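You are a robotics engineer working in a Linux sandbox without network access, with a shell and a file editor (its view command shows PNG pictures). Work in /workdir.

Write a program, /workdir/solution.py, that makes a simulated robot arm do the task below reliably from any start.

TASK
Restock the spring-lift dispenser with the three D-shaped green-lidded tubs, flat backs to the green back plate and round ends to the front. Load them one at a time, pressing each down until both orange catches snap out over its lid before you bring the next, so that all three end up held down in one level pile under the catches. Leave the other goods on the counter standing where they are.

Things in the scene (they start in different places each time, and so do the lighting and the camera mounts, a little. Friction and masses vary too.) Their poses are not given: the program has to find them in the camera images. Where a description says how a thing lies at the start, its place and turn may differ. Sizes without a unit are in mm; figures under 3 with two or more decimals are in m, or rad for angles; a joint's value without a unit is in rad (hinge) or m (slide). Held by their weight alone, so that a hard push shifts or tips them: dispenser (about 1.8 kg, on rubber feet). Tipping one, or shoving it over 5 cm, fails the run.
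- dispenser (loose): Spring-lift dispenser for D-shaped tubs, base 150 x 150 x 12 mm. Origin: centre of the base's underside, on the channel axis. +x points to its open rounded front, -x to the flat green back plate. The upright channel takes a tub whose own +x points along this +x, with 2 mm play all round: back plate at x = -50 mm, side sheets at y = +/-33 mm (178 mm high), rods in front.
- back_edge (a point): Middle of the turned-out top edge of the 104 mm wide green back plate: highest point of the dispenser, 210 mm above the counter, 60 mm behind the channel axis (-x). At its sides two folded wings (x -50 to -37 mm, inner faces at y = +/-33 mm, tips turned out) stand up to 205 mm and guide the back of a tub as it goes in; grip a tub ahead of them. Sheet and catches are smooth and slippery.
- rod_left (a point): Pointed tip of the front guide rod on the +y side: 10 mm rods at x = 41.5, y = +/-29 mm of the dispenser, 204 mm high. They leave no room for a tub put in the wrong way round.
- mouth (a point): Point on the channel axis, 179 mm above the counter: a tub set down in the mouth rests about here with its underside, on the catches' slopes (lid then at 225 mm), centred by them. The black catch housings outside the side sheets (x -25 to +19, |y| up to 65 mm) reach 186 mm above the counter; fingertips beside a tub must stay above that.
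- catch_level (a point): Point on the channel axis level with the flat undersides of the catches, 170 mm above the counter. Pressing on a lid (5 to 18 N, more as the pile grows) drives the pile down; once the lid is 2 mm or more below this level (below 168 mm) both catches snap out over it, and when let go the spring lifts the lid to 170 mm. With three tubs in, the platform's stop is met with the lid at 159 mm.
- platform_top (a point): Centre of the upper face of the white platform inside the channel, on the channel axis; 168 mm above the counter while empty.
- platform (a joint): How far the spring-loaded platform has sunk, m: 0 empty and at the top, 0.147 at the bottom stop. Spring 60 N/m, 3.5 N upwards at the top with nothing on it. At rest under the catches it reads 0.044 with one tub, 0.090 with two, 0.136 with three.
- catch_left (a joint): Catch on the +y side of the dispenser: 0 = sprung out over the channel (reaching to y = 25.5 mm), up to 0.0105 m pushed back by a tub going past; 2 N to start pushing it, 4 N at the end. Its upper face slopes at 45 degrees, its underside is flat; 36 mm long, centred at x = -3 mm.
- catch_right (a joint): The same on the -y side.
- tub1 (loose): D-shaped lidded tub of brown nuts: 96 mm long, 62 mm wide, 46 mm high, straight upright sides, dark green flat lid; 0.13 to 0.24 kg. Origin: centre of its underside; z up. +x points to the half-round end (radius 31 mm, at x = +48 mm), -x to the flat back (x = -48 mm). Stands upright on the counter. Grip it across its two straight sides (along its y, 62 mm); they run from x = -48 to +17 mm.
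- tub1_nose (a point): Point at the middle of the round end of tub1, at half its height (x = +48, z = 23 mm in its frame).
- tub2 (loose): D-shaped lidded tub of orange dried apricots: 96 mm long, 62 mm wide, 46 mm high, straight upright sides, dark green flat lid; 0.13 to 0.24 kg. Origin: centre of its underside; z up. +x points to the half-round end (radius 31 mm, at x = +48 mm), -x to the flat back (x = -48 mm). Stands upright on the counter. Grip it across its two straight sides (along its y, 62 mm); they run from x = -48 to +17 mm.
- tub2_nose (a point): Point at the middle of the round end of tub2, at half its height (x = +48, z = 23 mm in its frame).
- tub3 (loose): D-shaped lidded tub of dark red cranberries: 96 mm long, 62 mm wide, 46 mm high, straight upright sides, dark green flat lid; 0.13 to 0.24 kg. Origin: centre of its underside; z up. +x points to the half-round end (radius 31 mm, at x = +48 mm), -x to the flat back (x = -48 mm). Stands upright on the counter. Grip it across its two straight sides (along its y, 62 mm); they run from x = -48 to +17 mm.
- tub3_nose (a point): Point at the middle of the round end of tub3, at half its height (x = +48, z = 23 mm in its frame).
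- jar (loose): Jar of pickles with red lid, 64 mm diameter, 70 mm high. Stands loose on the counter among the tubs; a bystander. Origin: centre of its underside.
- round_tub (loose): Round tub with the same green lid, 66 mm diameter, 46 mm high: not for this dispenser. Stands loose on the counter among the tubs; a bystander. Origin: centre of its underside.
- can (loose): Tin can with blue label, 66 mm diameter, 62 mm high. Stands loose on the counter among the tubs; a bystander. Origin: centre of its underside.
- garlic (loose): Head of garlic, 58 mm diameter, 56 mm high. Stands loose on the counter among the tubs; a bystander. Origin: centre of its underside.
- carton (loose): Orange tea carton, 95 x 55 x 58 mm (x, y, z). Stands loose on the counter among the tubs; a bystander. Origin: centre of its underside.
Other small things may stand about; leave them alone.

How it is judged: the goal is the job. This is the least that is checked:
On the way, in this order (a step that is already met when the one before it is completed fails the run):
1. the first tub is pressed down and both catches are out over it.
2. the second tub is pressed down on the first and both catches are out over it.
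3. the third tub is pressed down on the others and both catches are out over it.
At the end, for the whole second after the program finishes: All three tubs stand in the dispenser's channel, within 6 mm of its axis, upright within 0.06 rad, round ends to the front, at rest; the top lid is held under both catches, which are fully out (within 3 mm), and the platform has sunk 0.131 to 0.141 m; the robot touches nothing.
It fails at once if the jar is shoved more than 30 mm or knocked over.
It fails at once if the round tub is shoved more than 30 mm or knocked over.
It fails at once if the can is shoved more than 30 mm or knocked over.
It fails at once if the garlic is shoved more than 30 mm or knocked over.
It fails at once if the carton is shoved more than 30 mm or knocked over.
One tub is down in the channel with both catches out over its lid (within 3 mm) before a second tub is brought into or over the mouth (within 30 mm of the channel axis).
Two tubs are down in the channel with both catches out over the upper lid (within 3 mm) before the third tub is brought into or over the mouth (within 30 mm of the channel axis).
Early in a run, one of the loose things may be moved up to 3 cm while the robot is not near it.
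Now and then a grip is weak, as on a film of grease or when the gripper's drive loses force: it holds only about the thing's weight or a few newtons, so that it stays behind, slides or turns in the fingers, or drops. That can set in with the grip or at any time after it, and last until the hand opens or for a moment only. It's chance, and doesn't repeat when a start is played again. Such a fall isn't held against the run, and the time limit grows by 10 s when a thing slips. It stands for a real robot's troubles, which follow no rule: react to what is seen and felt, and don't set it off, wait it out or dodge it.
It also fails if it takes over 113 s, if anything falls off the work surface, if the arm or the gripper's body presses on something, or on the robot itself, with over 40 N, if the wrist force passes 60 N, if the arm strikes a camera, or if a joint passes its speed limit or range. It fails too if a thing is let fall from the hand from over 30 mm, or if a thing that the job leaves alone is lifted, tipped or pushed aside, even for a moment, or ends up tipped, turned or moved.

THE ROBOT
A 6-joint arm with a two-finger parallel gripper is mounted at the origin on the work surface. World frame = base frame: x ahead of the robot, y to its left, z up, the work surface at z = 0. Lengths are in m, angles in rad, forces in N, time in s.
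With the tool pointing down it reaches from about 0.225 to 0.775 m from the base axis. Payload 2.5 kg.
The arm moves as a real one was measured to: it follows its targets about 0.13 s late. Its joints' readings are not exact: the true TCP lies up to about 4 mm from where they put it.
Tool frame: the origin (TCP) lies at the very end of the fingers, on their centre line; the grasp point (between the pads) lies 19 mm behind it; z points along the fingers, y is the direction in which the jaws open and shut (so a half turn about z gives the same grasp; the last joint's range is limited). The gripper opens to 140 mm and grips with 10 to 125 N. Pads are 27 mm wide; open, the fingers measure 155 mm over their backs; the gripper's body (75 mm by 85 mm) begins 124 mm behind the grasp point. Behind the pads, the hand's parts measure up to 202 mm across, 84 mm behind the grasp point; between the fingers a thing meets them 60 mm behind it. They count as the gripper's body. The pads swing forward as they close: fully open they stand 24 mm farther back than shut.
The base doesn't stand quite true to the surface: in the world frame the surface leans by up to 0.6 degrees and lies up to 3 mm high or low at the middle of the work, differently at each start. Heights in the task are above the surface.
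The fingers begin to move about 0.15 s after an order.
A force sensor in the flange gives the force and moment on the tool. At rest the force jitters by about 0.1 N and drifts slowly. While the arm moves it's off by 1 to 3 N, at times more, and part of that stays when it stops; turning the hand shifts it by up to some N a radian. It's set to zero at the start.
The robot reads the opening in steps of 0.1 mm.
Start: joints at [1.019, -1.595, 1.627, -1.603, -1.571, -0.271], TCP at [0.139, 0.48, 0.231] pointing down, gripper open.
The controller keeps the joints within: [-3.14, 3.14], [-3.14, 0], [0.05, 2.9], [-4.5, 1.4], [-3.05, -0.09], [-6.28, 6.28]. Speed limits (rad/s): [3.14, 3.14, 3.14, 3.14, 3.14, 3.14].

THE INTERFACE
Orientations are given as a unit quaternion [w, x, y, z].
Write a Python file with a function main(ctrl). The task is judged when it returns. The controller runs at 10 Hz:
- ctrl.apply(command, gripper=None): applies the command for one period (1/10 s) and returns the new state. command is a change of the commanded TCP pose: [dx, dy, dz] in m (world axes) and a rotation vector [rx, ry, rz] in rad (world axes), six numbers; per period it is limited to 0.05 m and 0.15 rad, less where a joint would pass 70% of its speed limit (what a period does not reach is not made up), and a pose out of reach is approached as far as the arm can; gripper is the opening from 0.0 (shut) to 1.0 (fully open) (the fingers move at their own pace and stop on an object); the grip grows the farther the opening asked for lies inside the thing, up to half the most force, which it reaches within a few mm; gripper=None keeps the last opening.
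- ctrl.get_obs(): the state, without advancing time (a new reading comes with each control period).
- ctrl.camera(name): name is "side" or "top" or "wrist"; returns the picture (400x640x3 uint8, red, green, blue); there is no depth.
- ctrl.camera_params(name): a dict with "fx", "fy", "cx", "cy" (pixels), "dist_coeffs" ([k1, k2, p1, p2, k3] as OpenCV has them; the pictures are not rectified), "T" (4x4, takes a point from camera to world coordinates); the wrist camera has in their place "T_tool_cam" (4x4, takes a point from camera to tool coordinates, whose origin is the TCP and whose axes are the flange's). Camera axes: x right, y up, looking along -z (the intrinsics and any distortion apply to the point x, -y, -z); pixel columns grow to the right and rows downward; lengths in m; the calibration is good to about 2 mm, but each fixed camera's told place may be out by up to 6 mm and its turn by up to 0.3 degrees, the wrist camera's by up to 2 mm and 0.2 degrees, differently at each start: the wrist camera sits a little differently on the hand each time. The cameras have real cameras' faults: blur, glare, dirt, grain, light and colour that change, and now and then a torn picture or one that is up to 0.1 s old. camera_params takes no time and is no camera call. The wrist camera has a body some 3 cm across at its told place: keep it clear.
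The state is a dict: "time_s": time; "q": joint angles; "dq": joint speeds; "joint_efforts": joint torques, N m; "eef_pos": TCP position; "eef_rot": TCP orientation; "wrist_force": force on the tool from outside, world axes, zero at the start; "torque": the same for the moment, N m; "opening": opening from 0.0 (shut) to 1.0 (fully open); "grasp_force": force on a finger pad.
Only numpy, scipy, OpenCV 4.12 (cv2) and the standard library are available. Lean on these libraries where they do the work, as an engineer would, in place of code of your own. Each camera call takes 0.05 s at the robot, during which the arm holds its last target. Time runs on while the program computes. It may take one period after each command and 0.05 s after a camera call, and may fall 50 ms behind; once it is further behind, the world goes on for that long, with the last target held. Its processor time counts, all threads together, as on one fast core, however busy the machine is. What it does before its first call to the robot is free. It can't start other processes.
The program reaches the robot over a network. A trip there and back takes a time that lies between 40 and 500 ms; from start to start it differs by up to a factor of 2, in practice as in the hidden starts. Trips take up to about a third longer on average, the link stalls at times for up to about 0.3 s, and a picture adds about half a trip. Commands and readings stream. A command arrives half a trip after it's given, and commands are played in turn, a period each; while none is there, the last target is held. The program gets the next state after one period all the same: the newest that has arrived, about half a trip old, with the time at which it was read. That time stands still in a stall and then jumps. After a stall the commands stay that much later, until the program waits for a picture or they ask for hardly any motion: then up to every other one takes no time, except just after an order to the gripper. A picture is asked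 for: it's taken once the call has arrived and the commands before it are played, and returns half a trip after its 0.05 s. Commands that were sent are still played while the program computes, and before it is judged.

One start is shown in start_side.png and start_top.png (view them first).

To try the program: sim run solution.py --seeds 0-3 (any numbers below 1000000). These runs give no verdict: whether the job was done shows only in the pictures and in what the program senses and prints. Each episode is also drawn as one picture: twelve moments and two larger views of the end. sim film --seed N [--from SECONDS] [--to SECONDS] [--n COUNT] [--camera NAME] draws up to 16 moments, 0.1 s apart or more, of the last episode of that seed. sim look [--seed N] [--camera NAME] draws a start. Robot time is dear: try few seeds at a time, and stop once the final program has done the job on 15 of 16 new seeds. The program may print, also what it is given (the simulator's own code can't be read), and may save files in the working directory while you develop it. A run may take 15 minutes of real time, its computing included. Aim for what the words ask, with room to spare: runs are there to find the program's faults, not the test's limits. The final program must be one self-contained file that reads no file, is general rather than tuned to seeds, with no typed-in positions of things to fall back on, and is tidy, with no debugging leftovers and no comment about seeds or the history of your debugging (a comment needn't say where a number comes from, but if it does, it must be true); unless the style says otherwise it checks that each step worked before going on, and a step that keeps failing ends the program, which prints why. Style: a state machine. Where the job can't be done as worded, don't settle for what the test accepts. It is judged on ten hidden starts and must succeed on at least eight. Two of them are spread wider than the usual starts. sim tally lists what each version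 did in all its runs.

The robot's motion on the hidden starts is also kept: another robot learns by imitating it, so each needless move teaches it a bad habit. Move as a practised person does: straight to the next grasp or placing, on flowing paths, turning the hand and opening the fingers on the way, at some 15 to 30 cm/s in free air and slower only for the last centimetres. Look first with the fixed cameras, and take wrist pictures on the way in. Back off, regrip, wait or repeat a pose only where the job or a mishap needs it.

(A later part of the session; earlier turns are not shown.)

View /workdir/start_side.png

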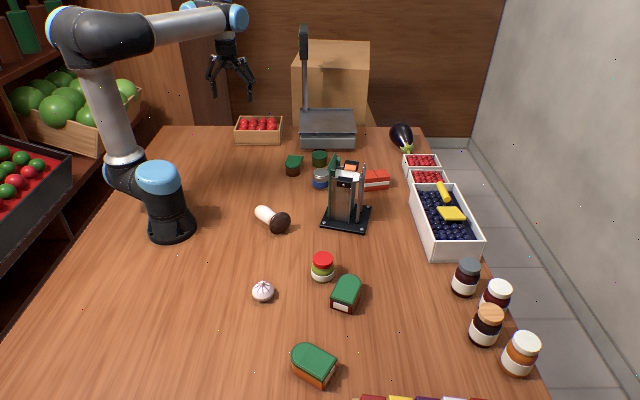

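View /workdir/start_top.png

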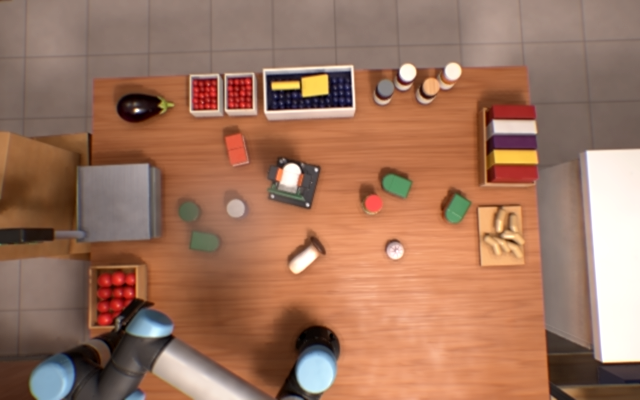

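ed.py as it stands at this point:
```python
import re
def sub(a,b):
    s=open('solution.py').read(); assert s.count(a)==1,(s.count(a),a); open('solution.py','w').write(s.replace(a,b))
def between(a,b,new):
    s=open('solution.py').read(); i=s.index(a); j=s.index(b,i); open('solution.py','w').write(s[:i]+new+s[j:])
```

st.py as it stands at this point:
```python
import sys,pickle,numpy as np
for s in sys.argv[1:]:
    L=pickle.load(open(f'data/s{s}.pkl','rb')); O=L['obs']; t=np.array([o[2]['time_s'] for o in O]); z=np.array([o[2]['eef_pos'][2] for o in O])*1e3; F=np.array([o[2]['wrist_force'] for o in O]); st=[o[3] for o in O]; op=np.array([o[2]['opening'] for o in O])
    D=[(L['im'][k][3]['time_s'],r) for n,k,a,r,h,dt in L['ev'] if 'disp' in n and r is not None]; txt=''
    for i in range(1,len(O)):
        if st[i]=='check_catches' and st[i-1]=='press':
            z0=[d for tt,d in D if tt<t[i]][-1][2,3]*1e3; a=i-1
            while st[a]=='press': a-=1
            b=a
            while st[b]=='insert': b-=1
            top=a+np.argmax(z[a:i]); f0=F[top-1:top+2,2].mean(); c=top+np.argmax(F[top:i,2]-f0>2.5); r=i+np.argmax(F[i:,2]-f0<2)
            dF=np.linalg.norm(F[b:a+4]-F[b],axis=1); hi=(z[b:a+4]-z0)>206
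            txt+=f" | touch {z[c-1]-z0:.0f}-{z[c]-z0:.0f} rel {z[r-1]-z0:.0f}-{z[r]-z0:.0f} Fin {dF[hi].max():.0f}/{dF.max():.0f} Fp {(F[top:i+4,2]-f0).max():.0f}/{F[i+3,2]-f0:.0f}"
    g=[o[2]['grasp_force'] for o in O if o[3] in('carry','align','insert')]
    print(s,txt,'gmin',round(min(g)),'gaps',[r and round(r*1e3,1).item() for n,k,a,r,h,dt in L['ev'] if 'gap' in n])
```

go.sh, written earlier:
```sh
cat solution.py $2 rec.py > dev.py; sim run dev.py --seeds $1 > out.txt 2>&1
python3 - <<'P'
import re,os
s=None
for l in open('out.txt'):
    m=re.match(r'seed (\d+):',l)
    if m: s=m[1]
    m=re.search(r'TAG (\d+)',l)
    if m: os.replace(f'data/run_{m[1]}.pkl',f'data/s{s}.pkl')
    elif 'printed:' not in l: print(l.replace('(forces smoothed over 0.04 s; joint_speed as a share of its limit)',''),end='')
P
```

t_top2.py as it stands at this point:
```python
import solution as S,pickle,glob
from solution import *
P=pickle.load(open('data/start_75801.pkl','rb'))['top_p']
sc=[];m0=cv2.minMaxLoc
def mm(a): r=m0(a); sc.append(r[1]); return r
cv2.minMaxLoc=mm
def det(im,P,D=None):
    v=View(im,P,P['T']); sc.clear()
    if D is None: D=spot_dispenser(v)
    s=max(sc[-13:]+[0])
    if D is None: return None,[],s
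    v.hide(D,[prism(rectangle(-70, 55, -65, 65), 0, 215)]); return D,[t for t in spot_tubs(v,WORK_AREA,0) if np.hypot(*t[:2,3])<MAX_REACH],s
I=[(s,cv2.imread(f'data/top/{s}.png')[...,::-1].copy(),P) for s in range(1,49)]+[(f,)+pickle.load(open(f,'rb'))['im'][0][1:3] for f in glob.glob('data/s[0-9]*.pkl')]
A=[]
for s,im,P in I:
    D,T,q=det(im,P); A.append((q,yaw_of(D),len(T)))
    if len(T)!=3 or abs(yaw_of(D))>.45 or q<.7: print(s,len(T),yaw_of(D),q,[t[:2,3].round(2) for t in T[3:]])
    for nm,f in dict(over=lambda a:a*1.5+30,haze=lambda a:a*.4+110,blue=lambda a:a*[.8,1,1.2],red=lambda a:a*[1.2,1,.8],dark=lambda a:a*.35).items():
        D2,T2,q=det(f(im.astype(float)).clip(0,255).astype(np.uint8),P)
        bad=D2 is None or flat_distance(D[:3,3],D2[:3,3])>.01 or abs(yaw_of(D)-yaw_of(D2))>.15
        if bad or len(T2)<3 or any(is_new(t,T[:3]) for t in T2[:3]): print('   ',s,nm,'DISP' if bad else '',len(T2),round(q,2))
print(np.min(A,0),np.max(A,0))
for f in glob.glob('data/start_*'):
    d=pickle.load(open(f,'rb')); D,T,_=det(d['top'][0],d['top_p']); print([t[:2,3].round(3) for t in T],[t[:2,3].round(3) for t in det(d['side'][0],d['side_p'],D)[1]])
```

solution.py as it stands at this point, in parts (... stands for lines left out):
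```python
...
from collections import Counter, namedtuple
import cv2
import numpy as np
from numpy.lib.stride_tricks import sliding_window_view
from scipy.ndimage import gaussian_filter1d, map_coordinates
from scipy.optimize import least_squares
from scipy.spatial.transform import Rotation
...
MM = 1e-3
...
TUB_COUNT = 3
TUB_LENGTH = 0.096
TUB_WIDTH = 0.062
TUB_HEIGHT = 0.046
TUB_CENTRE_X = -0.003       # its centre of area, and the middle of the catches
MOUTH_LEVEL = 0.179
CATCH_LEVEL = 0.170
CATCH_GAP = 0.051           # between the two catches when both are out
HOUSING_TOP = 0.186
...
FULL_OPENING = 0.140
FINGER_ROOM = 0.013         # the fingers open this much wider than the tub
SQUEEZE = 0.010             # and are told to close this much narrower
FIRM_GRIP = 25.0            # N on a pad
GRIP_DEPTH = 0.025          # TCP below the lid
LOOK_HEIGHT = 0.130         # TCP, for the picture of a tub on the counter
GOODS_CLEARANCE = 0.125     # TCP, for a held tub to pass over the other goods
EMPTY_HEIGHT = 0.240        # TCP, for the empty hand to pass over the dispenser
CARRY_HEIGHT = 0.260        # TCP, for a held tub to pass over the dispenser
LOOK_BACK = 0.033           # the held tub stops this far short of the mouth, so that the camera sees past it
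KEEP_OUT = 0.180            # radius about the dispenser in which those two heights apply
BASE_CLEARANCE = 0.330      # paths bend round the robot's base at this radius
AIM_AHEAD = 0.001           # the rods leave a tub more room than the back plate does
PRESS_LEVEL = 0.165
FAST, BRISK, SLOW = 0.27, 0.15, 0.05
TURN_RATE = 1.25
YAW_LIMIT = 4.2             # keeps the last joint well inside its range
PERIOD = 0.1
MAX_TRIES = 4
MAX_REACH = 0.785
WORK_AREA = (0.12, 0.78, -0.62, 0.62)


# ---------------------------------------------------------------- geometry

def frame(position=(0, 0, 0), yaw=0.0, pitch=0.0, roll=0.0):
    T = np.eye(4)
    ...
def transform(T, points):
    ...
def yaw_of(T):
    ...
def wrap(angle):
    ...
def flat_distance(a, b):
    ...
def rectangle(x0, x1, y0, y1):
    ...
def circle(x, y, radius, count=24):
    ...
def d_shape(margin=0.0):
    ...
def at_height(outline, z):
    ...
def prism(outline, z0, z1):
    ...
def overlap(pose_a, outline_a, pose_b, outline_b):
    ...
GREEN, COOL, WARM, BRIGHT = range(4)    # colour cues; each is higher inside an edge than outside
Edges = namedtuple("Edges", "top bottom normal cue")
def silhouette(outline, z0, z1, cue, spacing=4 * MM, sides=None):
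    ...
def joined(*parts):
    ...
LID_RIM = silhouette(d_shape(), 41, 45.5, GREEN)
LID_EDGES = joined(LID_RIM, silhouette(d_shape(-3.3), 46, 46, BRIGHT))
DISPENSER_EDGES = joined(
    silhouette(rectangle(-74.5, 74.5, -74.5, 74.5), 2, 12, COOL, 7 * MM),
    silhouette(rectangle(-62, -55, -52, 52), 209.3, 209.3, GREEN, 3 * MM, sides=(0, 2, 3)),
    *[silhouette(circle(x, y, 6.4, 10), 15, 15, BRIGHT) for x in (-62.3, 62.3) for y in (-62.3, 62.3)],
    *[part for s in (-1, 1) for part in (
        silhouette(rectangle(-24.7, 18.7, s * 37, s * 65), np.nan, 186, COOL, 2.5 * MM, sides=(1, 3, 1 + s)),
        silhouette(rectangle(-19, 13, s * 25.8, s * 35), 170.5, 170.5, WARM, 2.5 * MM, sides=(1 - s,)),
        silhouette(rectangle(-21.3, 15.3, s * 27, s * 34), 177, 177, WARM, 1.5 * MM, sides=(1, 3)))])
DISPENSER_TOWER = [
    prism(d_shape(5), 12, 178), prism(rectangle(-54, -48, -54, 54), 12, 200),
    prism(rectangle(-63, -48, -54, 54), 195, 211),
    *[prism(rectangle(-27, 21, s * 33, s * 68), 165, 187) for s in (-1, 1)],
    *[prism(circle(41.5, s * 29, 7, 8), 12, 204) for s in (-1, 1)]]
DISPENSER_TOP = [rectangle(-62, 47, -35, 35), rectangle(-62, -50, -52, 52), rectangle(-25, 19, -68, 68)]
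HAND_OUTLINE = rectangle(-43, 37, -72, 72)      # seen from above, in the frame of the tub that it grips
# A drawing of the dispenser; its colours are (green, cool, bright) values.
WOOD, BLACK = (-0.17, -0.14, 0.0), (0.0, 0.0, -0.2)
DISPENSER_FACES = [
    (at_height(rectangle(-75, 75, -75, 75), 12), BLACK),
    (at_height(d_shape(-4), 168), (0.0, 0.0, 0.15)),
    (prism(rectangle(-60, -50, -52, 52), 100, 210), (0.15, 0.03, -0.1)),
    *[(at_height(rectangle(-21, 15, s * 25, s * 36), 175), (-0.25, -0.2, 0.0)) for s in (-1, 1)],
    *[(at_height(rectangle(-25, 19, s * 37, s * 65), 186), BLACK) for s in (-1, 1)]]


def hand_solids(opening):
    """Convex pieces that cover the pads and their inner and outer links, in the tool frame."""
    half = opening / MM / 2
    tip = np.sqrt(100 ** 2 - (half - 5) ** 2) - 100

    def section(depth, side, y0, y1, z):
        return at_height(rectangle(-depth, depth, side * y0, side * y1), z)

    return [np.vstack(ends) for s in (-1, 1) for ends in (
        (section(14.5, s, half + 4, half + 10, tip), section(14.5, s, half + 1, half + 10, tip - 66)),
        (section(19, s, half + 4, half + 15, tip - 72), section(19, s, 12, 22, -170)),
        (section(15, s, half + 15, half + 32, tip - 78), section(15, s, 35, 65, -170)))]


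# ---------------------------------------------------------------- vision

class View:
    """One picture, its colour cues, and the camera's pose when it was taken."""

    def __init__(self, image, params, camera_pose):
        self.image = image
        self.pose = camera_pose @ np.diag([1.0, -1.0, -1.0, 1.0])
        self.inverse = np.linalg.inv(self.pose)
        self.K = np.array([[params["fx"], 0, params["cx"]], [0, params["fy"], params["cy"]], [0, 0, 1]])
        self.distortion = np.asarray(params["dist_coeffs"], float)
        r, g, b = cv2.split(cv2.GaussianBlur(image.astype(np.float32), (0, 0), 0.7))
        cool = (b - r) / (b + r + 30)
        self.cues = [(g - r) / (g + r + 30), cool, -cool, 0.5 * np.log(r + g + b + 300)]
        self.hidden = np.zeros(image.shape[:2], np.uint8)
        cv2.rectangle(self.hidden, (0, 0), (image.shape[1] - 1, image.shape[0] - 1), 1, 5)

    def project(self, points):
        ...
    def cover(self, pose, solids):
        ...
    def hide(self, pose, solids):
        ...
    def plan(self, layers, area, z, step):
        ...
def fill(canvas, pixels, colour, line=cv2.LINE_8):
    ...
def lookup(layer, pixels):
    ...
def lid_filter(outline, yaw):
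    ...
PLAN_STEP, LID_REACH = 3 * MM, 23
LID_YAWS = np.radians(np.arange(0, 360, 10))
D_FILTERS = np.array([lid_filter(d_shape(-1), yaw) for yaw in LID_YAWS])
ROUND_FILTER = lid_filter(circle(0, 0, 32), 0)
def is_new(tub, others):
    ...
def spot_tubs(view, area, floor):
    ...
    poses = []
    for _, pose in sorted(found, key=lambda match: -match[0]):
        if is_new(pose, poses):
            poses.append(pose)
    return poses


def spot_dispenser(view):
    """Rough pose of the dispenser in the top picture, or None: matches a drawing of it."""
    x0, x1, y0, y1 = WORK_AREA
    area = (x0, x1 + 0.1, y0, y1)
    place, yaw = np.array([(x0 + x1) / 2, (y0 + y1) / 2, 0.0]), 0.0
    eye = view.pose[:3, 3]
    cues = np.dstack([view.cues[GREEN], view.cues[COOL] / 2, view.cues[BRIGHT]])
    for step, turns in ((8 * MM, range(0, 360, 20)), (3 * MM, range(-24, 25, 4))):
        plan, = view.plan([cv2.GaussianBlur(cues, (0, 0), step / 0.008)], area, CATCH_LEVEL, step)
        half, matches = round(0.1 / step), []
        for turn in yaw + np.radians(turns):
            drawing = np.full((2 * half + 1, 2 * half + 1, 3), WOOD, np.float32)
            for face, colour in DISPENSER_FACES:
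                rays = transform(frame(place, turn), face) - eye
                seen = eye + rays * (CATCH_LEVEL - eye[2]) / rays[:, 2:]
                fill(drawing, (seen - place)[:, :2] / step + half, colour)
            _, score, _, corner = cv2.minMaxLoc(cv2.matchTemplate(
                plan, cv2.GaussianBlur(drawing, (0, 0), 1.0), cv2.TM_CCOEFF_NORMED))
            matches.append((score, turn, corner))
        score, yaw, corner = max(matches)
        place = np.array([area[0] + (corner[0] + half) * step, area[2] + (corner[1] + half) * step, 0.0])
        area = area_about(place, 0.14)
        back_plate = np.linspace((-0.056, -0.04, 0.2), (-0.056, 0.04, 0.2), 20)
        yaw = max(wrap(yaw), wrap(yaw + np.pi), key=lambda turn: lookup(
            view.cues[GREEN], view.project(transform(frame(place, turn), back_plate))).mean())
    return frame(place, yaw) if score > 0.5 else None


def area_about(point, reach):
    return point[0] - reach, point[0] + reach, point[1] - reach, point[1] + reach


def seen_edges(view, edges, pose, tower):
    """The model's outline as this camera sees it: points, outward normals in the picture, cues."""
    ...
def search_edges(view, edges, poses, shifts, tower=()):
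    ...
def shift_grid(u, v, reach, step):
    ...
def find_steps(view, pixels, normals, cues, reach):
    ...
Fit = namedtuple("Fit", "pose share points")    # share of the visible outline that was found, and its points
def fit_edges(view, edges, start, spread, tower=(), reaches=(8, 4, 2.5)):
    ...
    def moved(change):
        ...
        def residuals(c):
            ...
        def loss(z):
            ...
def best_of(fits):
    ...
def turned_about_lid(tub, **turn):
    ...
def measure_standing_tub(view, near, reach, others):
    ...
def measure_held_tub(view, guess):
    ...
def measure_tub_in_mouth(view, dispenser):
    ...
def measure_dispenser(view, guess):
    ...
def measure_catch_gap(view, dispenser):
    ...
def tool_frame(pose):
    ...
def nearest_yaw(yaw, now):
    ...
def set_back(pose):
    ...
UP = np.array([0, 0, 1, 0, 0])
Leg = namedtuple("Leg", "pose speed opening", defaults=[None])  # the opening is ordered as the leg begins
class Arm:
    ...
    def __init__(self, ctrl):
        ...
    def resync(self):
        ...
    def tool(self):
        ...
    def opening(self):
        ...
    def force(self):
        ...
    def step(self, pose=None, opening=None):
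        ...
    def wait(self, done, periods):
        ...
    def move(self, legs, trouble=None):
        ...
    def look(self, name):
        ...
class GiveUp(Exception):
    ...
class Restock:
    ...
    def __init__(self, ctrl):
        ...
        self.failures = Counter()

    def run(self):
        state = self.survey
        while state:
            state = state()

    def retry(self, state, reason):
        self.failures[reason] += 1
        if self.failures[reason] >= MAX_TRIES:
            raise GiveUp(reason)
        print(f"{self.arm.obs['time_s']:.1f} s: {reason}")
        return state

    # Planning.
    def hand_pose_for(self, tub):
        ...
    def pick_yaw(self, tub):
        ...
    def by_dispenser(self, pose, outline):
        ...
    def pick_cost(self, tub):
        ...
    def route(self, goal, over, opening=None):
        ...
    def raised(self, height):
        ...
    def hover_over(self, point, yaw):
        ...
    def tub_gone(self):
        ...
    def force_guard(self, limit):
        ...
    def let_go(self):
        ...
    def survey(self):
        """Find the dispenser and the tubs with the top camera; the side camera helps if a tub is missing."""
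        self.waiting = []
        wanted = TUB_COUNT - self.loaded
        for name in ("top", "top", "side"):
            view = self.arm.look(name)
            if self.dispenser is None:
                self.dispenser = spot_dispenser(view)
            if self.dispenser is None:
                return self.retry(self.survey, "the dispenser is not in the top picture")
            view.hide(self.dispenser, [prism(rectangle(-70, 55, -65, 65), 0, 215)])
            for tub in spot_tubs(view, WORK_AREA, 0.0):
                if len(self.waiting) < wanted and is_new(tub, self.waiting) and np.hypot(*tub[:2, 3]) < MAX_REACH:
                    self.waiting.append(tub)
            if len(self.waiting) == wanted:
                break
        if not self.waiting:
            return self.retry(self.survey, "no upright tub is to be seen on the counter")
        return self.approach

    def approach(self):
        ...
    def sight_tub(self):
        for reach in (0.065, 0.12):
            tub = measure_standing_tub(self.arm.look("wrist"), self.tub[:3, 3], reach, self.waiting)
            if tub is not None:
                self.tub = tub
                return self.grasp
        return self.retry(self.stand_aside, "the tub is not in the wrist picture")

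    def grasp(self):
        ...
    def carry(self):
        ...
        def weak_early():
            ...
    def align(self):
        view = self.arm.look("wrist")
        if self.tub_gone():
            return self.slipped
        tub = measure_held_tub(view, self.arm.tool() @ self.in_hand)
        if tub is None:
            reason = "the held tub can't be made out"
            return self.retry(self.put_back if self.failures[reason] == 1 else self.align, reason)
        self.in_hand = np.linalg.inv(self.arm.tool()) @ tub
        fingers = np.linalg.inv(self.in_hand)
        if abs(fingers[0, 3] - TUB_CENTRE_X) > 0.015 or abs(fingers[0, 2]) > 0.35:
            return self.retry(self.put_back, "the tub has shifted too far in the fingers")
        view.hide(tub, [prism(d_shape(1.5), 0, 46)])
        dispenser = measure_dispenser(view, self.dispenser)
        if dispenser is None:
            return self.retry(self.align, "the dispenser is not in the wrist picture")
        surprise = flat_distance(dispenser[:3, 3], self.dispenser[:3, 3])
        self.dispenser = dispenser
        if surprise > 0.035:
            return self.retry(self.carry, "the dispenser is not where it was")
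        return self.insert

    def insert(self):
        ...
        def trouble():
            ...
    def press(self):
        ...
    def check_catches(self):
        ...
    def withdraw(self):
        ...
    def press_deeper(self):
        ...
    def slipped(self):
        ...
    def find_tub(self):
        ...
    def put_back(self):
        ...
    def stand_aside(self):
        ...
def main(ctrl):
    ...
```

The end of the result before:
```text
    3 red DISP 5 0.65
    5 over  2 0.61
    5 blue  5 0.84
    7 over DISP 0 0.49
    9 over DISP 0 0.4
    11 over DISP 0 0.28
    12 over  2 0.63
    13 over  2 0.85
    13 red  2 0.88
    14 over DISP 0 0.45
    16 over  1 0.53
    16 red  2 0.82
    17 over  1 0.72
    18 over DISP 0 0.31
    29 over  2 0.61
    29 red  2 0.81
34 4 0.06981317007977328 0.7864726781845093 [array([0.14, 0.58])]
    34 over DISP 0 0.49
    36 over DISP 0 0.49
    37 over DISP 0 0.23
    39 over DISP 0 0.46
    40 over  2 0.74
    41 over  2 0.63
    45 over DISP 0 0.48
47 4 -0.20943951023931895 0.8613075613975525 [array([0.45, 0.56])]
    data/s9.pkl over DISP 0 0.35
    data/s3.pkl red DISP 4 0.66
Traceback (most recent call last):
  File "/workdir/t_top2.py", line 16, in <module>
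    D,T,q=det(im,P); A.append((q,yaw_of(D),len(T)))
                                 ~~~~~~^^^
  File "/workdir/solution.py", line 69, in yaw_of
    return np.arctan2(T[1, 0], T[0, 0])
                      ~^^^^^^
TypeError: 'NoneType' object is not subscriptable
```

```bash
cd /workdir; python3 - <<'E'
from ed import *
between('# A drawing of the','def hand_solids','''

def dispenser_faces(counter):
    """Faces for a drawing of the dispenser, as (green, cool, bright) values that suit the counter's."""
    green, cool, bright = map(float, counter)
    black = (0.0, 0.0, bright - 0.2)
    white = (0.0, 0.0, min(bright + 0.15, brightness(3 * 255.0)))
    return [(at_height(rectangle(-75, 75, -75, 75), 12), black),
            (at_height(d_shape(-4), 168), white),
            (prism(rectangle(-60, -50, -52, 52), 100, 210), (0.05 - green / 2, 0.02, bright - 0.1)),
            *[(at_height(rectangle(-21, 15, s * 25, s * 36), 175), (1.4 * green, 1.4 * cool, bright)) for s in (-1, 1)],
            *[(at_height(rectangle(-25, 19, s * 37, s * 65), 186), black) for s in (-1, 1)]]


''')
sub('0.5 * np.log(r + g + b + 300)]','brightness(r + g + b)]')
sub('class View:','''def brightness(total):
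    return 0.5 * np.log(total + 300)


class View:''')
sub('''        half, matches = round(0.1 / step), []
''','''        half, matches = round(0.1 / step), []
        counter = np.median(plan, axis=(0, 1))
        faces = dispenser_faces(counter)
''')
sub('3), WOOD, np','3), counter, np')
sub('in DISPENSER_FACES','in faces')
sub('score > 0.5 else','score > 0.45 else')
E
sed -i "s/len(T2),round(q,2))/len(T2),round(q,2),D2 is not None and (round(flat_distance(D[:3,3],D2[:3,3]),3),round(yaw_of(D)-yaw_of(D2),2)))/" t_top2.py; python3 t_top2.py
```

```text
    3 blue DISP 4 0.67 (np.float64(0.011), np.float64(-0.07))
    3 red DISP 5 0.62 (np.float64(0.011), np.float64(-0.07))
    5 over  2 0.62 (np.float64(0.003), np.float64(-0.0))
    5 blue  5 0.66 (np.float64(0.004), np.float64(0.0))
    9 over  0 0.54 (np.float64(0.001), np.float64(0.0))
    11 over DISP 0 0.32 False
    11 blue DISP 0 0.32 False
    12 over  2 0.6 (np.float64(0.002), np.float64(0.0))
    13 over  2 0.84 (np.float64(0.001), np.float64(0.0))
    13 red  2 0.87 (np.float64(0.003), np.float64(0.0))
    14 over  2 0.5 (np.float64(0.004), np.float64(-0.07))
    16 over  1 0.6 (np.float64(0.003), np.float64(-0.0))
    16 red  2 0.81 (np.float64(0.0), np.float64(0.0))
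    17 over  1 0.7 (np.float64(0.001), np.float64(-0.0))
    18 over DISP 0 0.49 (np.float64(0.013), np.float64(1.4))
    18 blue DISP 0 0.07 False
    29 over  2 0.62 (np.float64(0.0), np.float64(0.0))
    29 red  2 0.8 (np.float64(0.0), np.float64(0.0))
34 4 0.06981317007977328 0.7682656049728394 [array([0.14, 0.58])]
    36 over DISP 3 0.46 (np.float64(0.017), np.float64(0.07))
    37 over DISP 0 0.44 False
39 3 -0.13962634015954656 0.6970105171203613 []
    39 over DISP 0 0.24 False
    39 blue DISP 0 0.43 False
    40 over  2 0.71 (np.float64(0.003), np.float64(0.0))
    41 over  2 0.57 (np.float64(0.002), np.float64(-0.07))
47 4 -0.20943951023931895 0.8583080172538757 [array([0.45, 0.56])]
    data/s9.pkl over  0 0.51 (np.float64(0.001), np.float64(0.0))
    data/s3.pkl over DISP 3 0.54 (np.float64(0.011), np.float64(0.0))
Traceback (most recent call last):
  File "/workdir/t_top2.py", line 16, in <module>
    D,T,q=det(im,P); A.append((q,yaw_of(D),len(T)))
                                 ~~~~~~^^^
  File "/workdir/solution.py", line 69, in yaw_of
    return np.arctan2(T[1, 0], T[0, 0])
                      ~^^^^^^
TypeError: 'NoneType' object is not subscriptable
```

```bash
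cd /workdir; python3 - <<'E'
from ed import *
between('def spot_dispenser','def area_about','''def match_dispenser(view, area, step, yaws):
    """Best match within area for a drawing of the dispenser: its score and its pose."""
    cues = np.dstack([1.5 * view.cues[GREEN], view.cues[COOL] / 2, view.cues[BRIGHT]])
    plan, = view.plan([cv2.GaussianBlur(cues, (0, 0), step / 0.008)], area, CATCH_LEVEL, step)
    counter = np.median(plan, axis=(0, 1))
    middle = np.array([(area[0] + area[1]) / 2, (area[2] + area[3]) / 2, 0.0])
    eye, half, matches = view.pose[:3, 3], round(0.1 / step), []
    for yaw in yaws:
        drawing = np.full((2 * half + 1, 2 * half + 1, 3), counter, np.float32)
        for face, colour in dispenser_faces(counter):
            rays = transform(frame(middle, yaw), face) - eye
            seen = eye + rays * (CATCH_LEVEL - eye[2]) / rays[:, 2:]
            fill(drawing, (seen - middle)[:, :2] / step + half, colour)
        _, score, _, corner = cv2.minMaxLoc(cv2.matchTemplate(
            plan, cv2.GaussianBlur(drawing, (0, 0), 1.0), cv2.TM_CCOEFF_NORMED))
        matches.append((score, yaw, corner))
    score, yaw, corner = max(matches)
    return score, frame((area[0] + (corner[0] + half) * step, area[2] + (corner[1] + half) * step, 0), yaw)


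def spot_dispenser(view):
    """Rough pose of the dispenser in the top picture, or None."""
    x0, x1, y0, y1 = WORK_AREA
    strips = [(x0, x1 + 0.05, y - 0.22, y + 0.22) for y in np.linspace(y0 + 0.22, y1 - 0.22, 5)]
    rough = sorted((match_dispenser(view, strip, 8 * MM, np.radians(range(0, 360, 20))) for strip in strips),
                   key=lambda match: -match[0])
    score, pose = max((match_dispenser(view, area_about(pose[:3, 3], 0.13), 3 * MM,
                                       yaw_of(pose) + np.radians(range(-20, 21, 4))) for _, pose in rough[:2]),
                      key=lambda match: match[0])
    if score < 0.4:
        return None
    back_plate = np.linspace((-0.056, -0.04, 0.2), (-0.056, 0.04, 0.2), 20)
    return max(pose, pose @ frame(yaw=np.pi),
               key=lambda way: lookup(view.cues[GREEN], view.project(transform(way, back_plate))).mean())


''')
E
python3 - <<'E'
import solution as S,pickle,time
from solution import *
m=S.match_dispenser
def mm(*a):
    r=m(*a); print(round(r[0],2),r[1][:2,3].round(3),round(yaw_of(r[1]),2)); return r
S.match_dispenser=mm
n,im,P,_,_=pickle.load(open('data/s11.pkl','rb'))['im'][0]; v=View(im,P,P['T']); t=time.time();spot_dispenser(v);print(time.time()-t)
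cv2.imwrite('m.png',cv2.resize(im[120:260,190:480,::-1],None,fx=4,fy=4,interpolation=cv2.INTER_CUBIC))
E
```

View /workdir/m.png

```text
0.24 [ 0.232 -0.5  ] 0.35
0.23 [ 0.6   -0.076] -0.35
0.23 [0.216 0.076] 2.09
0.22 [0.216 0.1  ] 2.09
0.32 [0.64  0.508] 1.4
0.26 [0.642 0.498] 1.12
0.27 [ 0.204 -0.504] 0.21
0.2977113723754883
```

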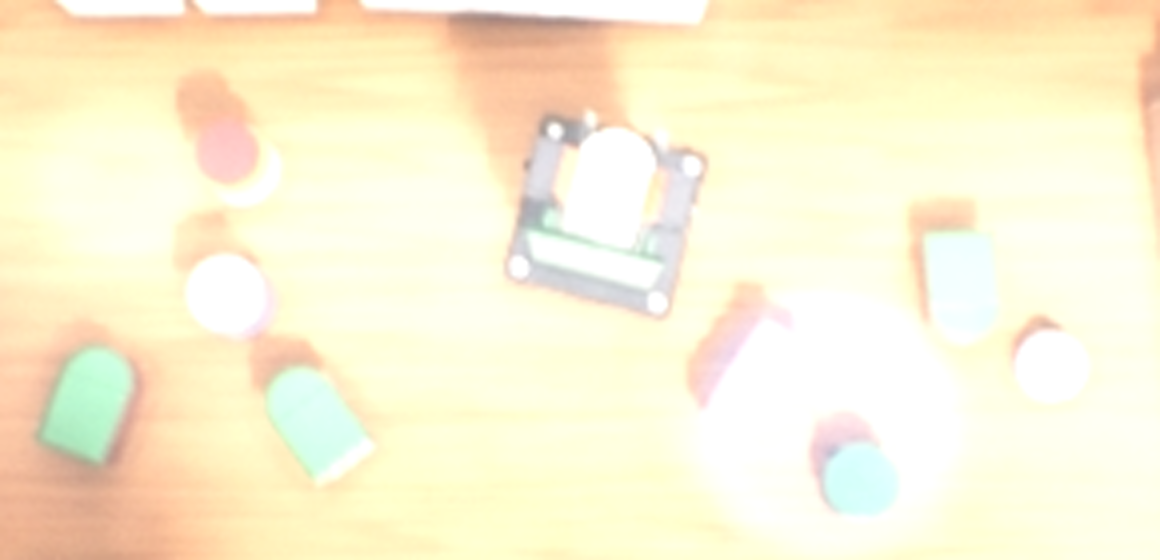

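```bash
cd /workdir; python3 - <<'E'
from ed import *
between('    x0, x1, y0, y1 = WORK_AREA\n    strips','        return None\n    back_plate','''    _, pose = match_dispenser(view, WORK_AREA, 8 * MM, np.radians(range(0, 360, 20)))
    score, pose = match_dispenser(view, area_about(pose[:3, 3], 0.14), 3 * MM,
                                  yaw_of(pose) + np.radians(range(-24, 25, 4)))
    if score < 0.45:
''')
sub('WORK_AREA = (0.12, 0.78,','WORK_AREA = (0.12, 0.82,')
sub('1.5 * view.cues[GREEN], view','view.cues[GREEN], view')
sub('0.02, bright - 0.1)','0.02, bright - 0.06)')
sub('''    def retry(self, state, reason):
        self.failures[reason] += 1
        if self.failures[reason] >= MAX_TRIES:''','''    def retry(self, state, reason, tries=MAX_TRIES):
        self.failures[reason] += 1
        if self.failures[reason] >= tries:''')
sub('"the dispenser is not in the top picture")','"the dispenser is not in the top picture", MAX_LOOKS)')
sub('"the dispenser is not in the wrist picture")','"the dispenser is not in the wrist picture", MAX_LOOKS)')
sub('MAX_TRIES = 4\n','MAX_TRIES = 4\nMAX_LOOKS = 15              # glare comes and goes, and a new picture costs little\n')
sub('for reach in (0.065, 0.12):','for reach in (0.065, 0.065, 0.12):')
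s=open('t_top2.py').read().replace("D,T,q=det(im,P); A","D,T,q=det(im,P)\n    if D is None: print(s,'NONE',q); continue\n    A");open('t_top2.py','w').write(s)
E
python3 t_top2.py | grep -v ' over '; for s in 16 26 28 48; do bash go.sh $s; done; python3 st.py 16 26 28 48;python3 show.py 16 26 28 48 | grep -v -e gap
```

```text
    3 haze DISP 3 0.72 (np.float64(0.013), np.float64(-0.07))
    3 blue DISP 4 0.67 (np.float64(0.014), np.float64(0.0))
    5 blue  5 0.67 (np.float64(0.003), np.float64(0.0))
11 3 -0.20943951023931962 0.6451315879821777 []
    11 blue DISP 0 0.35 False
    13 red  2 0.87 (np.float64(0.0), np.float64(0.0))
    14 dark DISP 3 0.82 (np.float64(0.012), np.float64(0.0))
    15 haze DISP 3 0.71 (np.float64(0.012), np.float64(0.0))
    15 blue DISP 3 0.69 (np.float64(0.012), np.float64(0.0))
    16 red  2 0.8 (np.float64(0.0), np.float64(0.0))
    18 blue DISP 0 0.09 False
    20 red DISP 3 0.62 (np.float64(0.017), np.float64(0.28))
    21 haze DISP 3 0.74 (np.float64(0.013), np.float64(0.0))
    21 blue DISP 3 0.71 (np.float64(0.014), np.float64(0.0))
    27 dark DISP 3 0.87 (np.float64(0.011), np.float64(-0.0))
    28 haze DISP 3 0.68 (np.float64(0.015), np.float64(0.0))
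    28 blue DISP 3 0.71 (np.float64(0.011), np.float64(0.0))
    29 red  2 0.8 (np.float64(0.0), np.float64(0.0))
34 4 0.06981317007977303 0.6679866909980774 [array([0.14, 0.58])]
    36 dark DISP 3 0.83 (np.float64(0.014), np.float64(-0.07))
39 3 -0.13962634015954636 0.6990705728530884 []
    39 blue DISP 0 0.44 False
    41 red DISP 4 0.76 (np.float64(0.013), np.float64(0.0))
47 4 -0.2094395102393194 0.8595948815345764 [array([0.45, 0.56])]
data/s9.pkl 3 0.20943951023931895 0.6679583787918091 []
    data/s9.pkl blue DISP 0 0.44 False
    data/s3.pkl haze DISP 3 0.72 (np.float64(0.013), np.float64(0.0))
    data/s3.pkl blue DISP 4 0.68 (np.float64(0.011), np.float64(0.0))
data/s11.pkl NONE 0
[ 0.64513159 -0.27925268  3.        ] [0.89322019 0.27925268 4.        ]
[array([ 0.546, -0.146]), array([ 0.447, -0.329]), array([0.396, 0.415])] [array([ 0.453, -0.347]), array([ 0.552, -0.167]), array([0.405, 0.391])]
[array([ 0.459, -0.185]), array([ 0.453, -0.35 ]), array([0.63 , 0.304])] [array([ 0.447, -0.353]), array([ 0.456, -0.188])]
seed 16: ran (50.33 s, 0.61 s of it while the program computed)
  peaks : {'wrist_N': 19.15, 'joint_speed': 0.43}
    15.1 s: tub 1 is under both catches
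    28.8 s: tub 2 is under both catches
    35.1 s: the tub slipped out of the hand
    47.7 s: tub 3 is under both catches
seed 16 drawn, picture: /workdir/pics/film_19_16.png
1 run
seed 26: ran (41.81 s, 0.69 s of it while the program computed)
  peaks : {'wrist_N': 22.81, 'joint_speed': 0.51}
    13.1 s: tub 1 is under both catches
    26.2 s: tub 2 is under both catches
    39.2 s: tub 3 is under both catches
seed 26 drawn, picture: /workdir/pics/film_20_26.png
1 run
seed 28: ran (42.7 s, 0.88 s of it while the program computed)
  peaks : {'wrist_N': 22.65, 'joint_speed': 0.48}
    13.0 s: tub 1 is under both catches
    26.6 s: tub 2 is under both catches
    40.2 s: tub 3 is under both catches
seed 28 drawn, picture: /workdir/pics/film_21_28.png
1 run
seed 48: ran (46.99 s, 0.66 s of it while the program computed)
  peaks : {'wrist_N': 23.92, 'joint_speed': 0.5}
    14.6 s: tub 1 is under both catches
    20.1 s: the tub slipped out of the hand
    31.7 s: tub 2 is under both catches
    44.4 s: tub 3 is under both catches
seed 48 drawn, picture: /workdir/pics/film_22_48.png
1 run
16  | touch 220-215 rel 167-173 Fin 2/13 Fp 8/6 | touch 220-215 rel 167-172 Fin 2/13 Fp 8/6 | touch 227-221 rel 171-177 Fin 2/21 Fp 10/7 gmin 0 gaps [50.8, 51.5, 50.8]
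26  | touch 231-225 rel 168-174 Fin 2/22 Fp 7/6 | touch 225-220 rel 166-168 Fin 2/26 Fp 8/7 | touch 219-214 rel 171-179 Fin 2/27 Fp 10/8 gmin 26 gaps [51.3, 51.3, 51.0]
28  | touch 228-223 rel 170-179 Fin 2/18 Fp 10/4 | touch 228-222 rel 170-179 Fin 2/16 Fp 7/5 | touch 222-217 rel 169-175 Fin 2/23 Fp 8/7 gmin 63 gaps [50.8, 51.0, 51.0]
48  | touch 221-216 rel 171-182 Fin 3/14 Fp 8/6 | touch 221-216 rel 170-182 Fin 2/18 Fp 8/6 | touch 222-217 rel 170-176 Fin 3/24 Fp 8/6 gmin 0 gaps [51.3, 51.0, 50.8]
16 survey@0.0 approach@0.0 sight_tub@4.4 grasp@4.6 carry@6.8 align@9.2 insert@9.4 press@12.1 check_catches@14.6 approach@14.8 sight_tub@17.1 grasp@17.3 carry@19.5 align@22.9 insert@23.1 press@25.7 check_catches@28.2 approach@28.4 sight_tub@31.0 grasp@31.2 carry@34.2 slipped@35.1 find_tub@35.1 grasp@36.2 carry@39.1 align@41.8 insert@42.0 press@44.7 check_catches@47.2 withdraw@47.4
  1 standing_tub [ 314.2 -388.5    4.7  -12.8   -0.     0. ] [(1.0, 140, 0), (0.49, 69, 0)] 0.04s dq=0.004
  2 held_tub [  3.1   0.8 -20.6  -0.2  -0.    0. ] [(0.93, 114, 0), (0.93, 114, 0)] 0.03s dq=0.003
  2 dispenser [561.5 -91.5   4.7  -4.8   0.   -0.1] [(0.88, 128, 69), (0.88, 128, 69)] 0.24s dq=0.003
  4 standing_tub [ 546.5 -333.1    3.4  178.9    0.1   -0. ] [(0.98, 131, 0), (0.45, 59, 0)] 0.06s dq=0.004
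  5 held_tub [ -2.6   1.1 -19.7 180.    0.1   0.1] [(0.88, 109, 0), (0.86, 107, 0)] 0.03s dq=0.003
  5 dispenser [566.7 -93.4   3.7  -4.5  -0.6  -0. ] [(0.81, 115, 81), (0.82, 114, 82)] 0.24s dq=0.003
  7 standing_tub [ 420.7 -129.3    1.4   83.9    0.     0. ] [(0.85, 119, 0), (0.49, 68, 0)] 0.04s dq=0.002
  8 standing_tub [ 419.8 -129.2    0.4   83.6    0.     0. ] [(0.86, 121, 0), (0.52, 73, 0)] 0.06s dq=0.002
  9 held_tub [  2.8   0.9 -17.7  -0.1   0.1   0. ] [(0.91, 109, 0), (0.91, 109, 0)] 0.03s dq=0.003
  9 dispenser [561.4 -91.5   4.2  -4.9   0.2   0.1] [(0.89, 117, 58), (0.89, 117, 58)] 0.27s dq=0.003
26 survey@0.0 approach@0.0 sight_tub@2.1 grasp@2.3 carry@4.3 align@7.3 insert@7.5 press@10.1 check_catches@12.6 approach@12.8 sight_tub@15.2 grasp@15.4 carry@17.4 align@20.4 insert@20.6 press@23.2 check_catches@25.7 approach@25.9 sight_tub@28.6 grasp@28.8 carry@30.9 align@33.5 insert@33.6 press@36.2 check_catches@38.7 withdraw@38.9
  1 standing_tub [456.1 430.   -4.1  18.    0.    0. ] [(0.95, 133, 0), (0.49, 68, 0)] 0.07s dq=0.004
  2 held_tub [  3.4   1.4 -20.9  -0.4   0.1   0.3] [(0.89, 108, 0), (0.91, 110, 0)] 0.04s dq=0.002
  2 dispenser [504.5 -70.4  -0.4   7.   -0.4  -0.2] [(0.91, 106, 43), (0.91, 104, 41)] 0.40s dq=0.002
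  4 standing_tub [ 550.5 -363.    -1.4 -138.8    0.     0. ] [(0.99, 139, 0), (0.49, 69, 0)] 0.08s dq=0.006
  5 held_tub [ -2.5   1.4 -19.6 179.7  -0.1  -0.1] [(0.76, 99, 0), (0.78, 102, 0)] 0.05s dq=0.003
  5 dispenser [510.  -72.5  -0.8   7.1  -0.3  -0.1] [(0.88, 125, 87), (0.88, 125, 87)] 0.22s dq=0.003
  7 standing_tub [488.4 315.   -3.5 -91.4   0.    0. ] [(1.0, 140, 0), (0.47, 66, 0)] 0.05s dq=0.002
  8 held_tub [ -2.5   1.4 -20.2 179.8   0.   -0.1] [(0.85, 106, 0), (0.85, 106, 0)] 0.03s dq=0.002
  8 dispenser [510.  -72.7  -0.6   7.   -0.4  -0.1] [(0.91, 130, 96), (0.9, 129, 95)] 0.27s dq=0.002
28 survey@0.0 approach@0.0 sight_tub@2.8 grasp@3.0 carry@4.9 align@7.1 insert@7.3 press@10.1 check_catches@12.6 approach@12.8 sight_tub@15.3 grasp@15.5 carry@17.4 align@20.7 insert@20.9 press@23.6 check_catches@26.1 approach@26.3 sight_tub@29.4 grasp@29.6 carry@31.5 align@34.5 insert@34.7 press@37.2 check_catches@39.7 withdraw@39.9
  1 standing_tub [609.3 291.2   2.8  -6.2  -0.    0.1] [(0.9, 126, 0), (0.44, 61, 0)] 0.06s dq=0.002
  2 held_tub [  3.3   1.6 -20.4  -0.1   0.1   0.3] [(0.67, 80, 0), (0.68, 82, 0)] 0.23s dq=0.005
  2 dispenser [595.2  -6.    5.2 -14.9  -0.7   0.3] [(0.87, 116, 67), (0.87, 116, 67)] 0.29s dq=0.005
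  4 standing_tub [ 519.6 -361.     1.6  149.6   -0.    -0. ] [(0.94, 131, 0), (0.42, 59, 0)] 0.05s dq=0.004
  5 held_tub [ -3.9   1.6 -21.3 180.    0.   -0. ] [(0.32, 44, 0), (0.55, 69, 0)] 0.13s dq=0.003
  5 dispenser [590.   -7.1   3.  -14.6   0.2   0.5] [(0.84, 122, 96), (0.83, 121, 95)] 0.29s dq=0.003
  7 standing_tub [ 416.5 -494.8    1.2   -7.8   -0.    -0. ] [(0.89, 125, 0), (0.46, 65, 0)] 0.05s dq=0.004
  8 held_tub [  -2.8    1.8  -20.1 -180.    -0.2    0.1] [(0.68, 84, 0), (0.68, 84, 0)] 0.14s dq=0.004
  8 dispenser [590.9  -7.3   3.3 -14.4  -0.    0.6] [(0.82, 117, 95), (0.82, 117, 95)] 0.25s dq=0.004
48 survey@0.0 approach@0.0 sight_tub@3.1 grasp@3.3 carry@5.4 align@8.7 insert@8.9 press@11.6 check_catches@14.1 approach@14.3 sight_tub@16.4 grasp@16.6 carry@19.1 slipped@20.1 find_tub@20.1 grasp@21.1 carry@23.5 align@25.7 insert@25.9 press@28.6 check_catches@31.1 approach@31.3 sight_tub@33.7 grasp@33.9 carry@36.1 align@38.5 insert@38.7 press@41.3 check_catches@43.8 withdraw@44.0
  1 standing_tub [630.9 222.2  -5.3 170.7   0.1   0. ] [(1.0, 140, 0), (0.44, 62, 0)] 0.05s dq=0.004
  2 held_tub [ -3.2   1.9 -20.4 180.    0.1  -0.1] [(0.84, 103, 0), (0.84, 103, 0)] 0.03s dq=0.004
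  2 dispenser [572.5 -92.1  -2.2   6.1  -0.2  -0.4] [(0.89, 123, 76), (0.89, 123, 76)] 0.26s dq=0.004
  4 standing_tub [ 519.3 -303.6   -3.3   72.5    0.    -0. ] [(1.0, 140, 0), (0.53, 74, 0)] 0.08s dq=0.002
  5 standing_tub [ 520.9 -304.2   -3.1   72.5    0.    -0. ] [(1.0, 140, 0), (0.51, 72, 0)] 0.06s dq=0.001
  6 held_tub [ -2.2   1.9 -19.3 179.9   0.1  -0. ] [(0.8, 98, 0), (0.8, 98, 0)] 0.05s dq=0.005
  6 dispenser [572.5 -91.7  -2.2   6.1  -0.2  -0.3] [(0.87, 124, 89), (0.87, 124, 89)] 0.38s dq=0.005
  8 standing_tub [ 363.3 -282.5   -2.9   14.4   -0.    -0. ] [(1.0, 140, 0), (0.49, 68, 0)] 0.05s dq=0.001
  9 held_tub [ -2.7   1.9 -19.1 179.9   0.   -0.1] [(0.86, 106, 0), (0.87, 107, 0)] 0.04s dq=0.002
  9 dispenser [572.4 -91.7  -2.2   6.2  -0.2  -0.2] [(0.82, 117, 82), (0.82, 117, 82)] 0.26s dq=0.002
```

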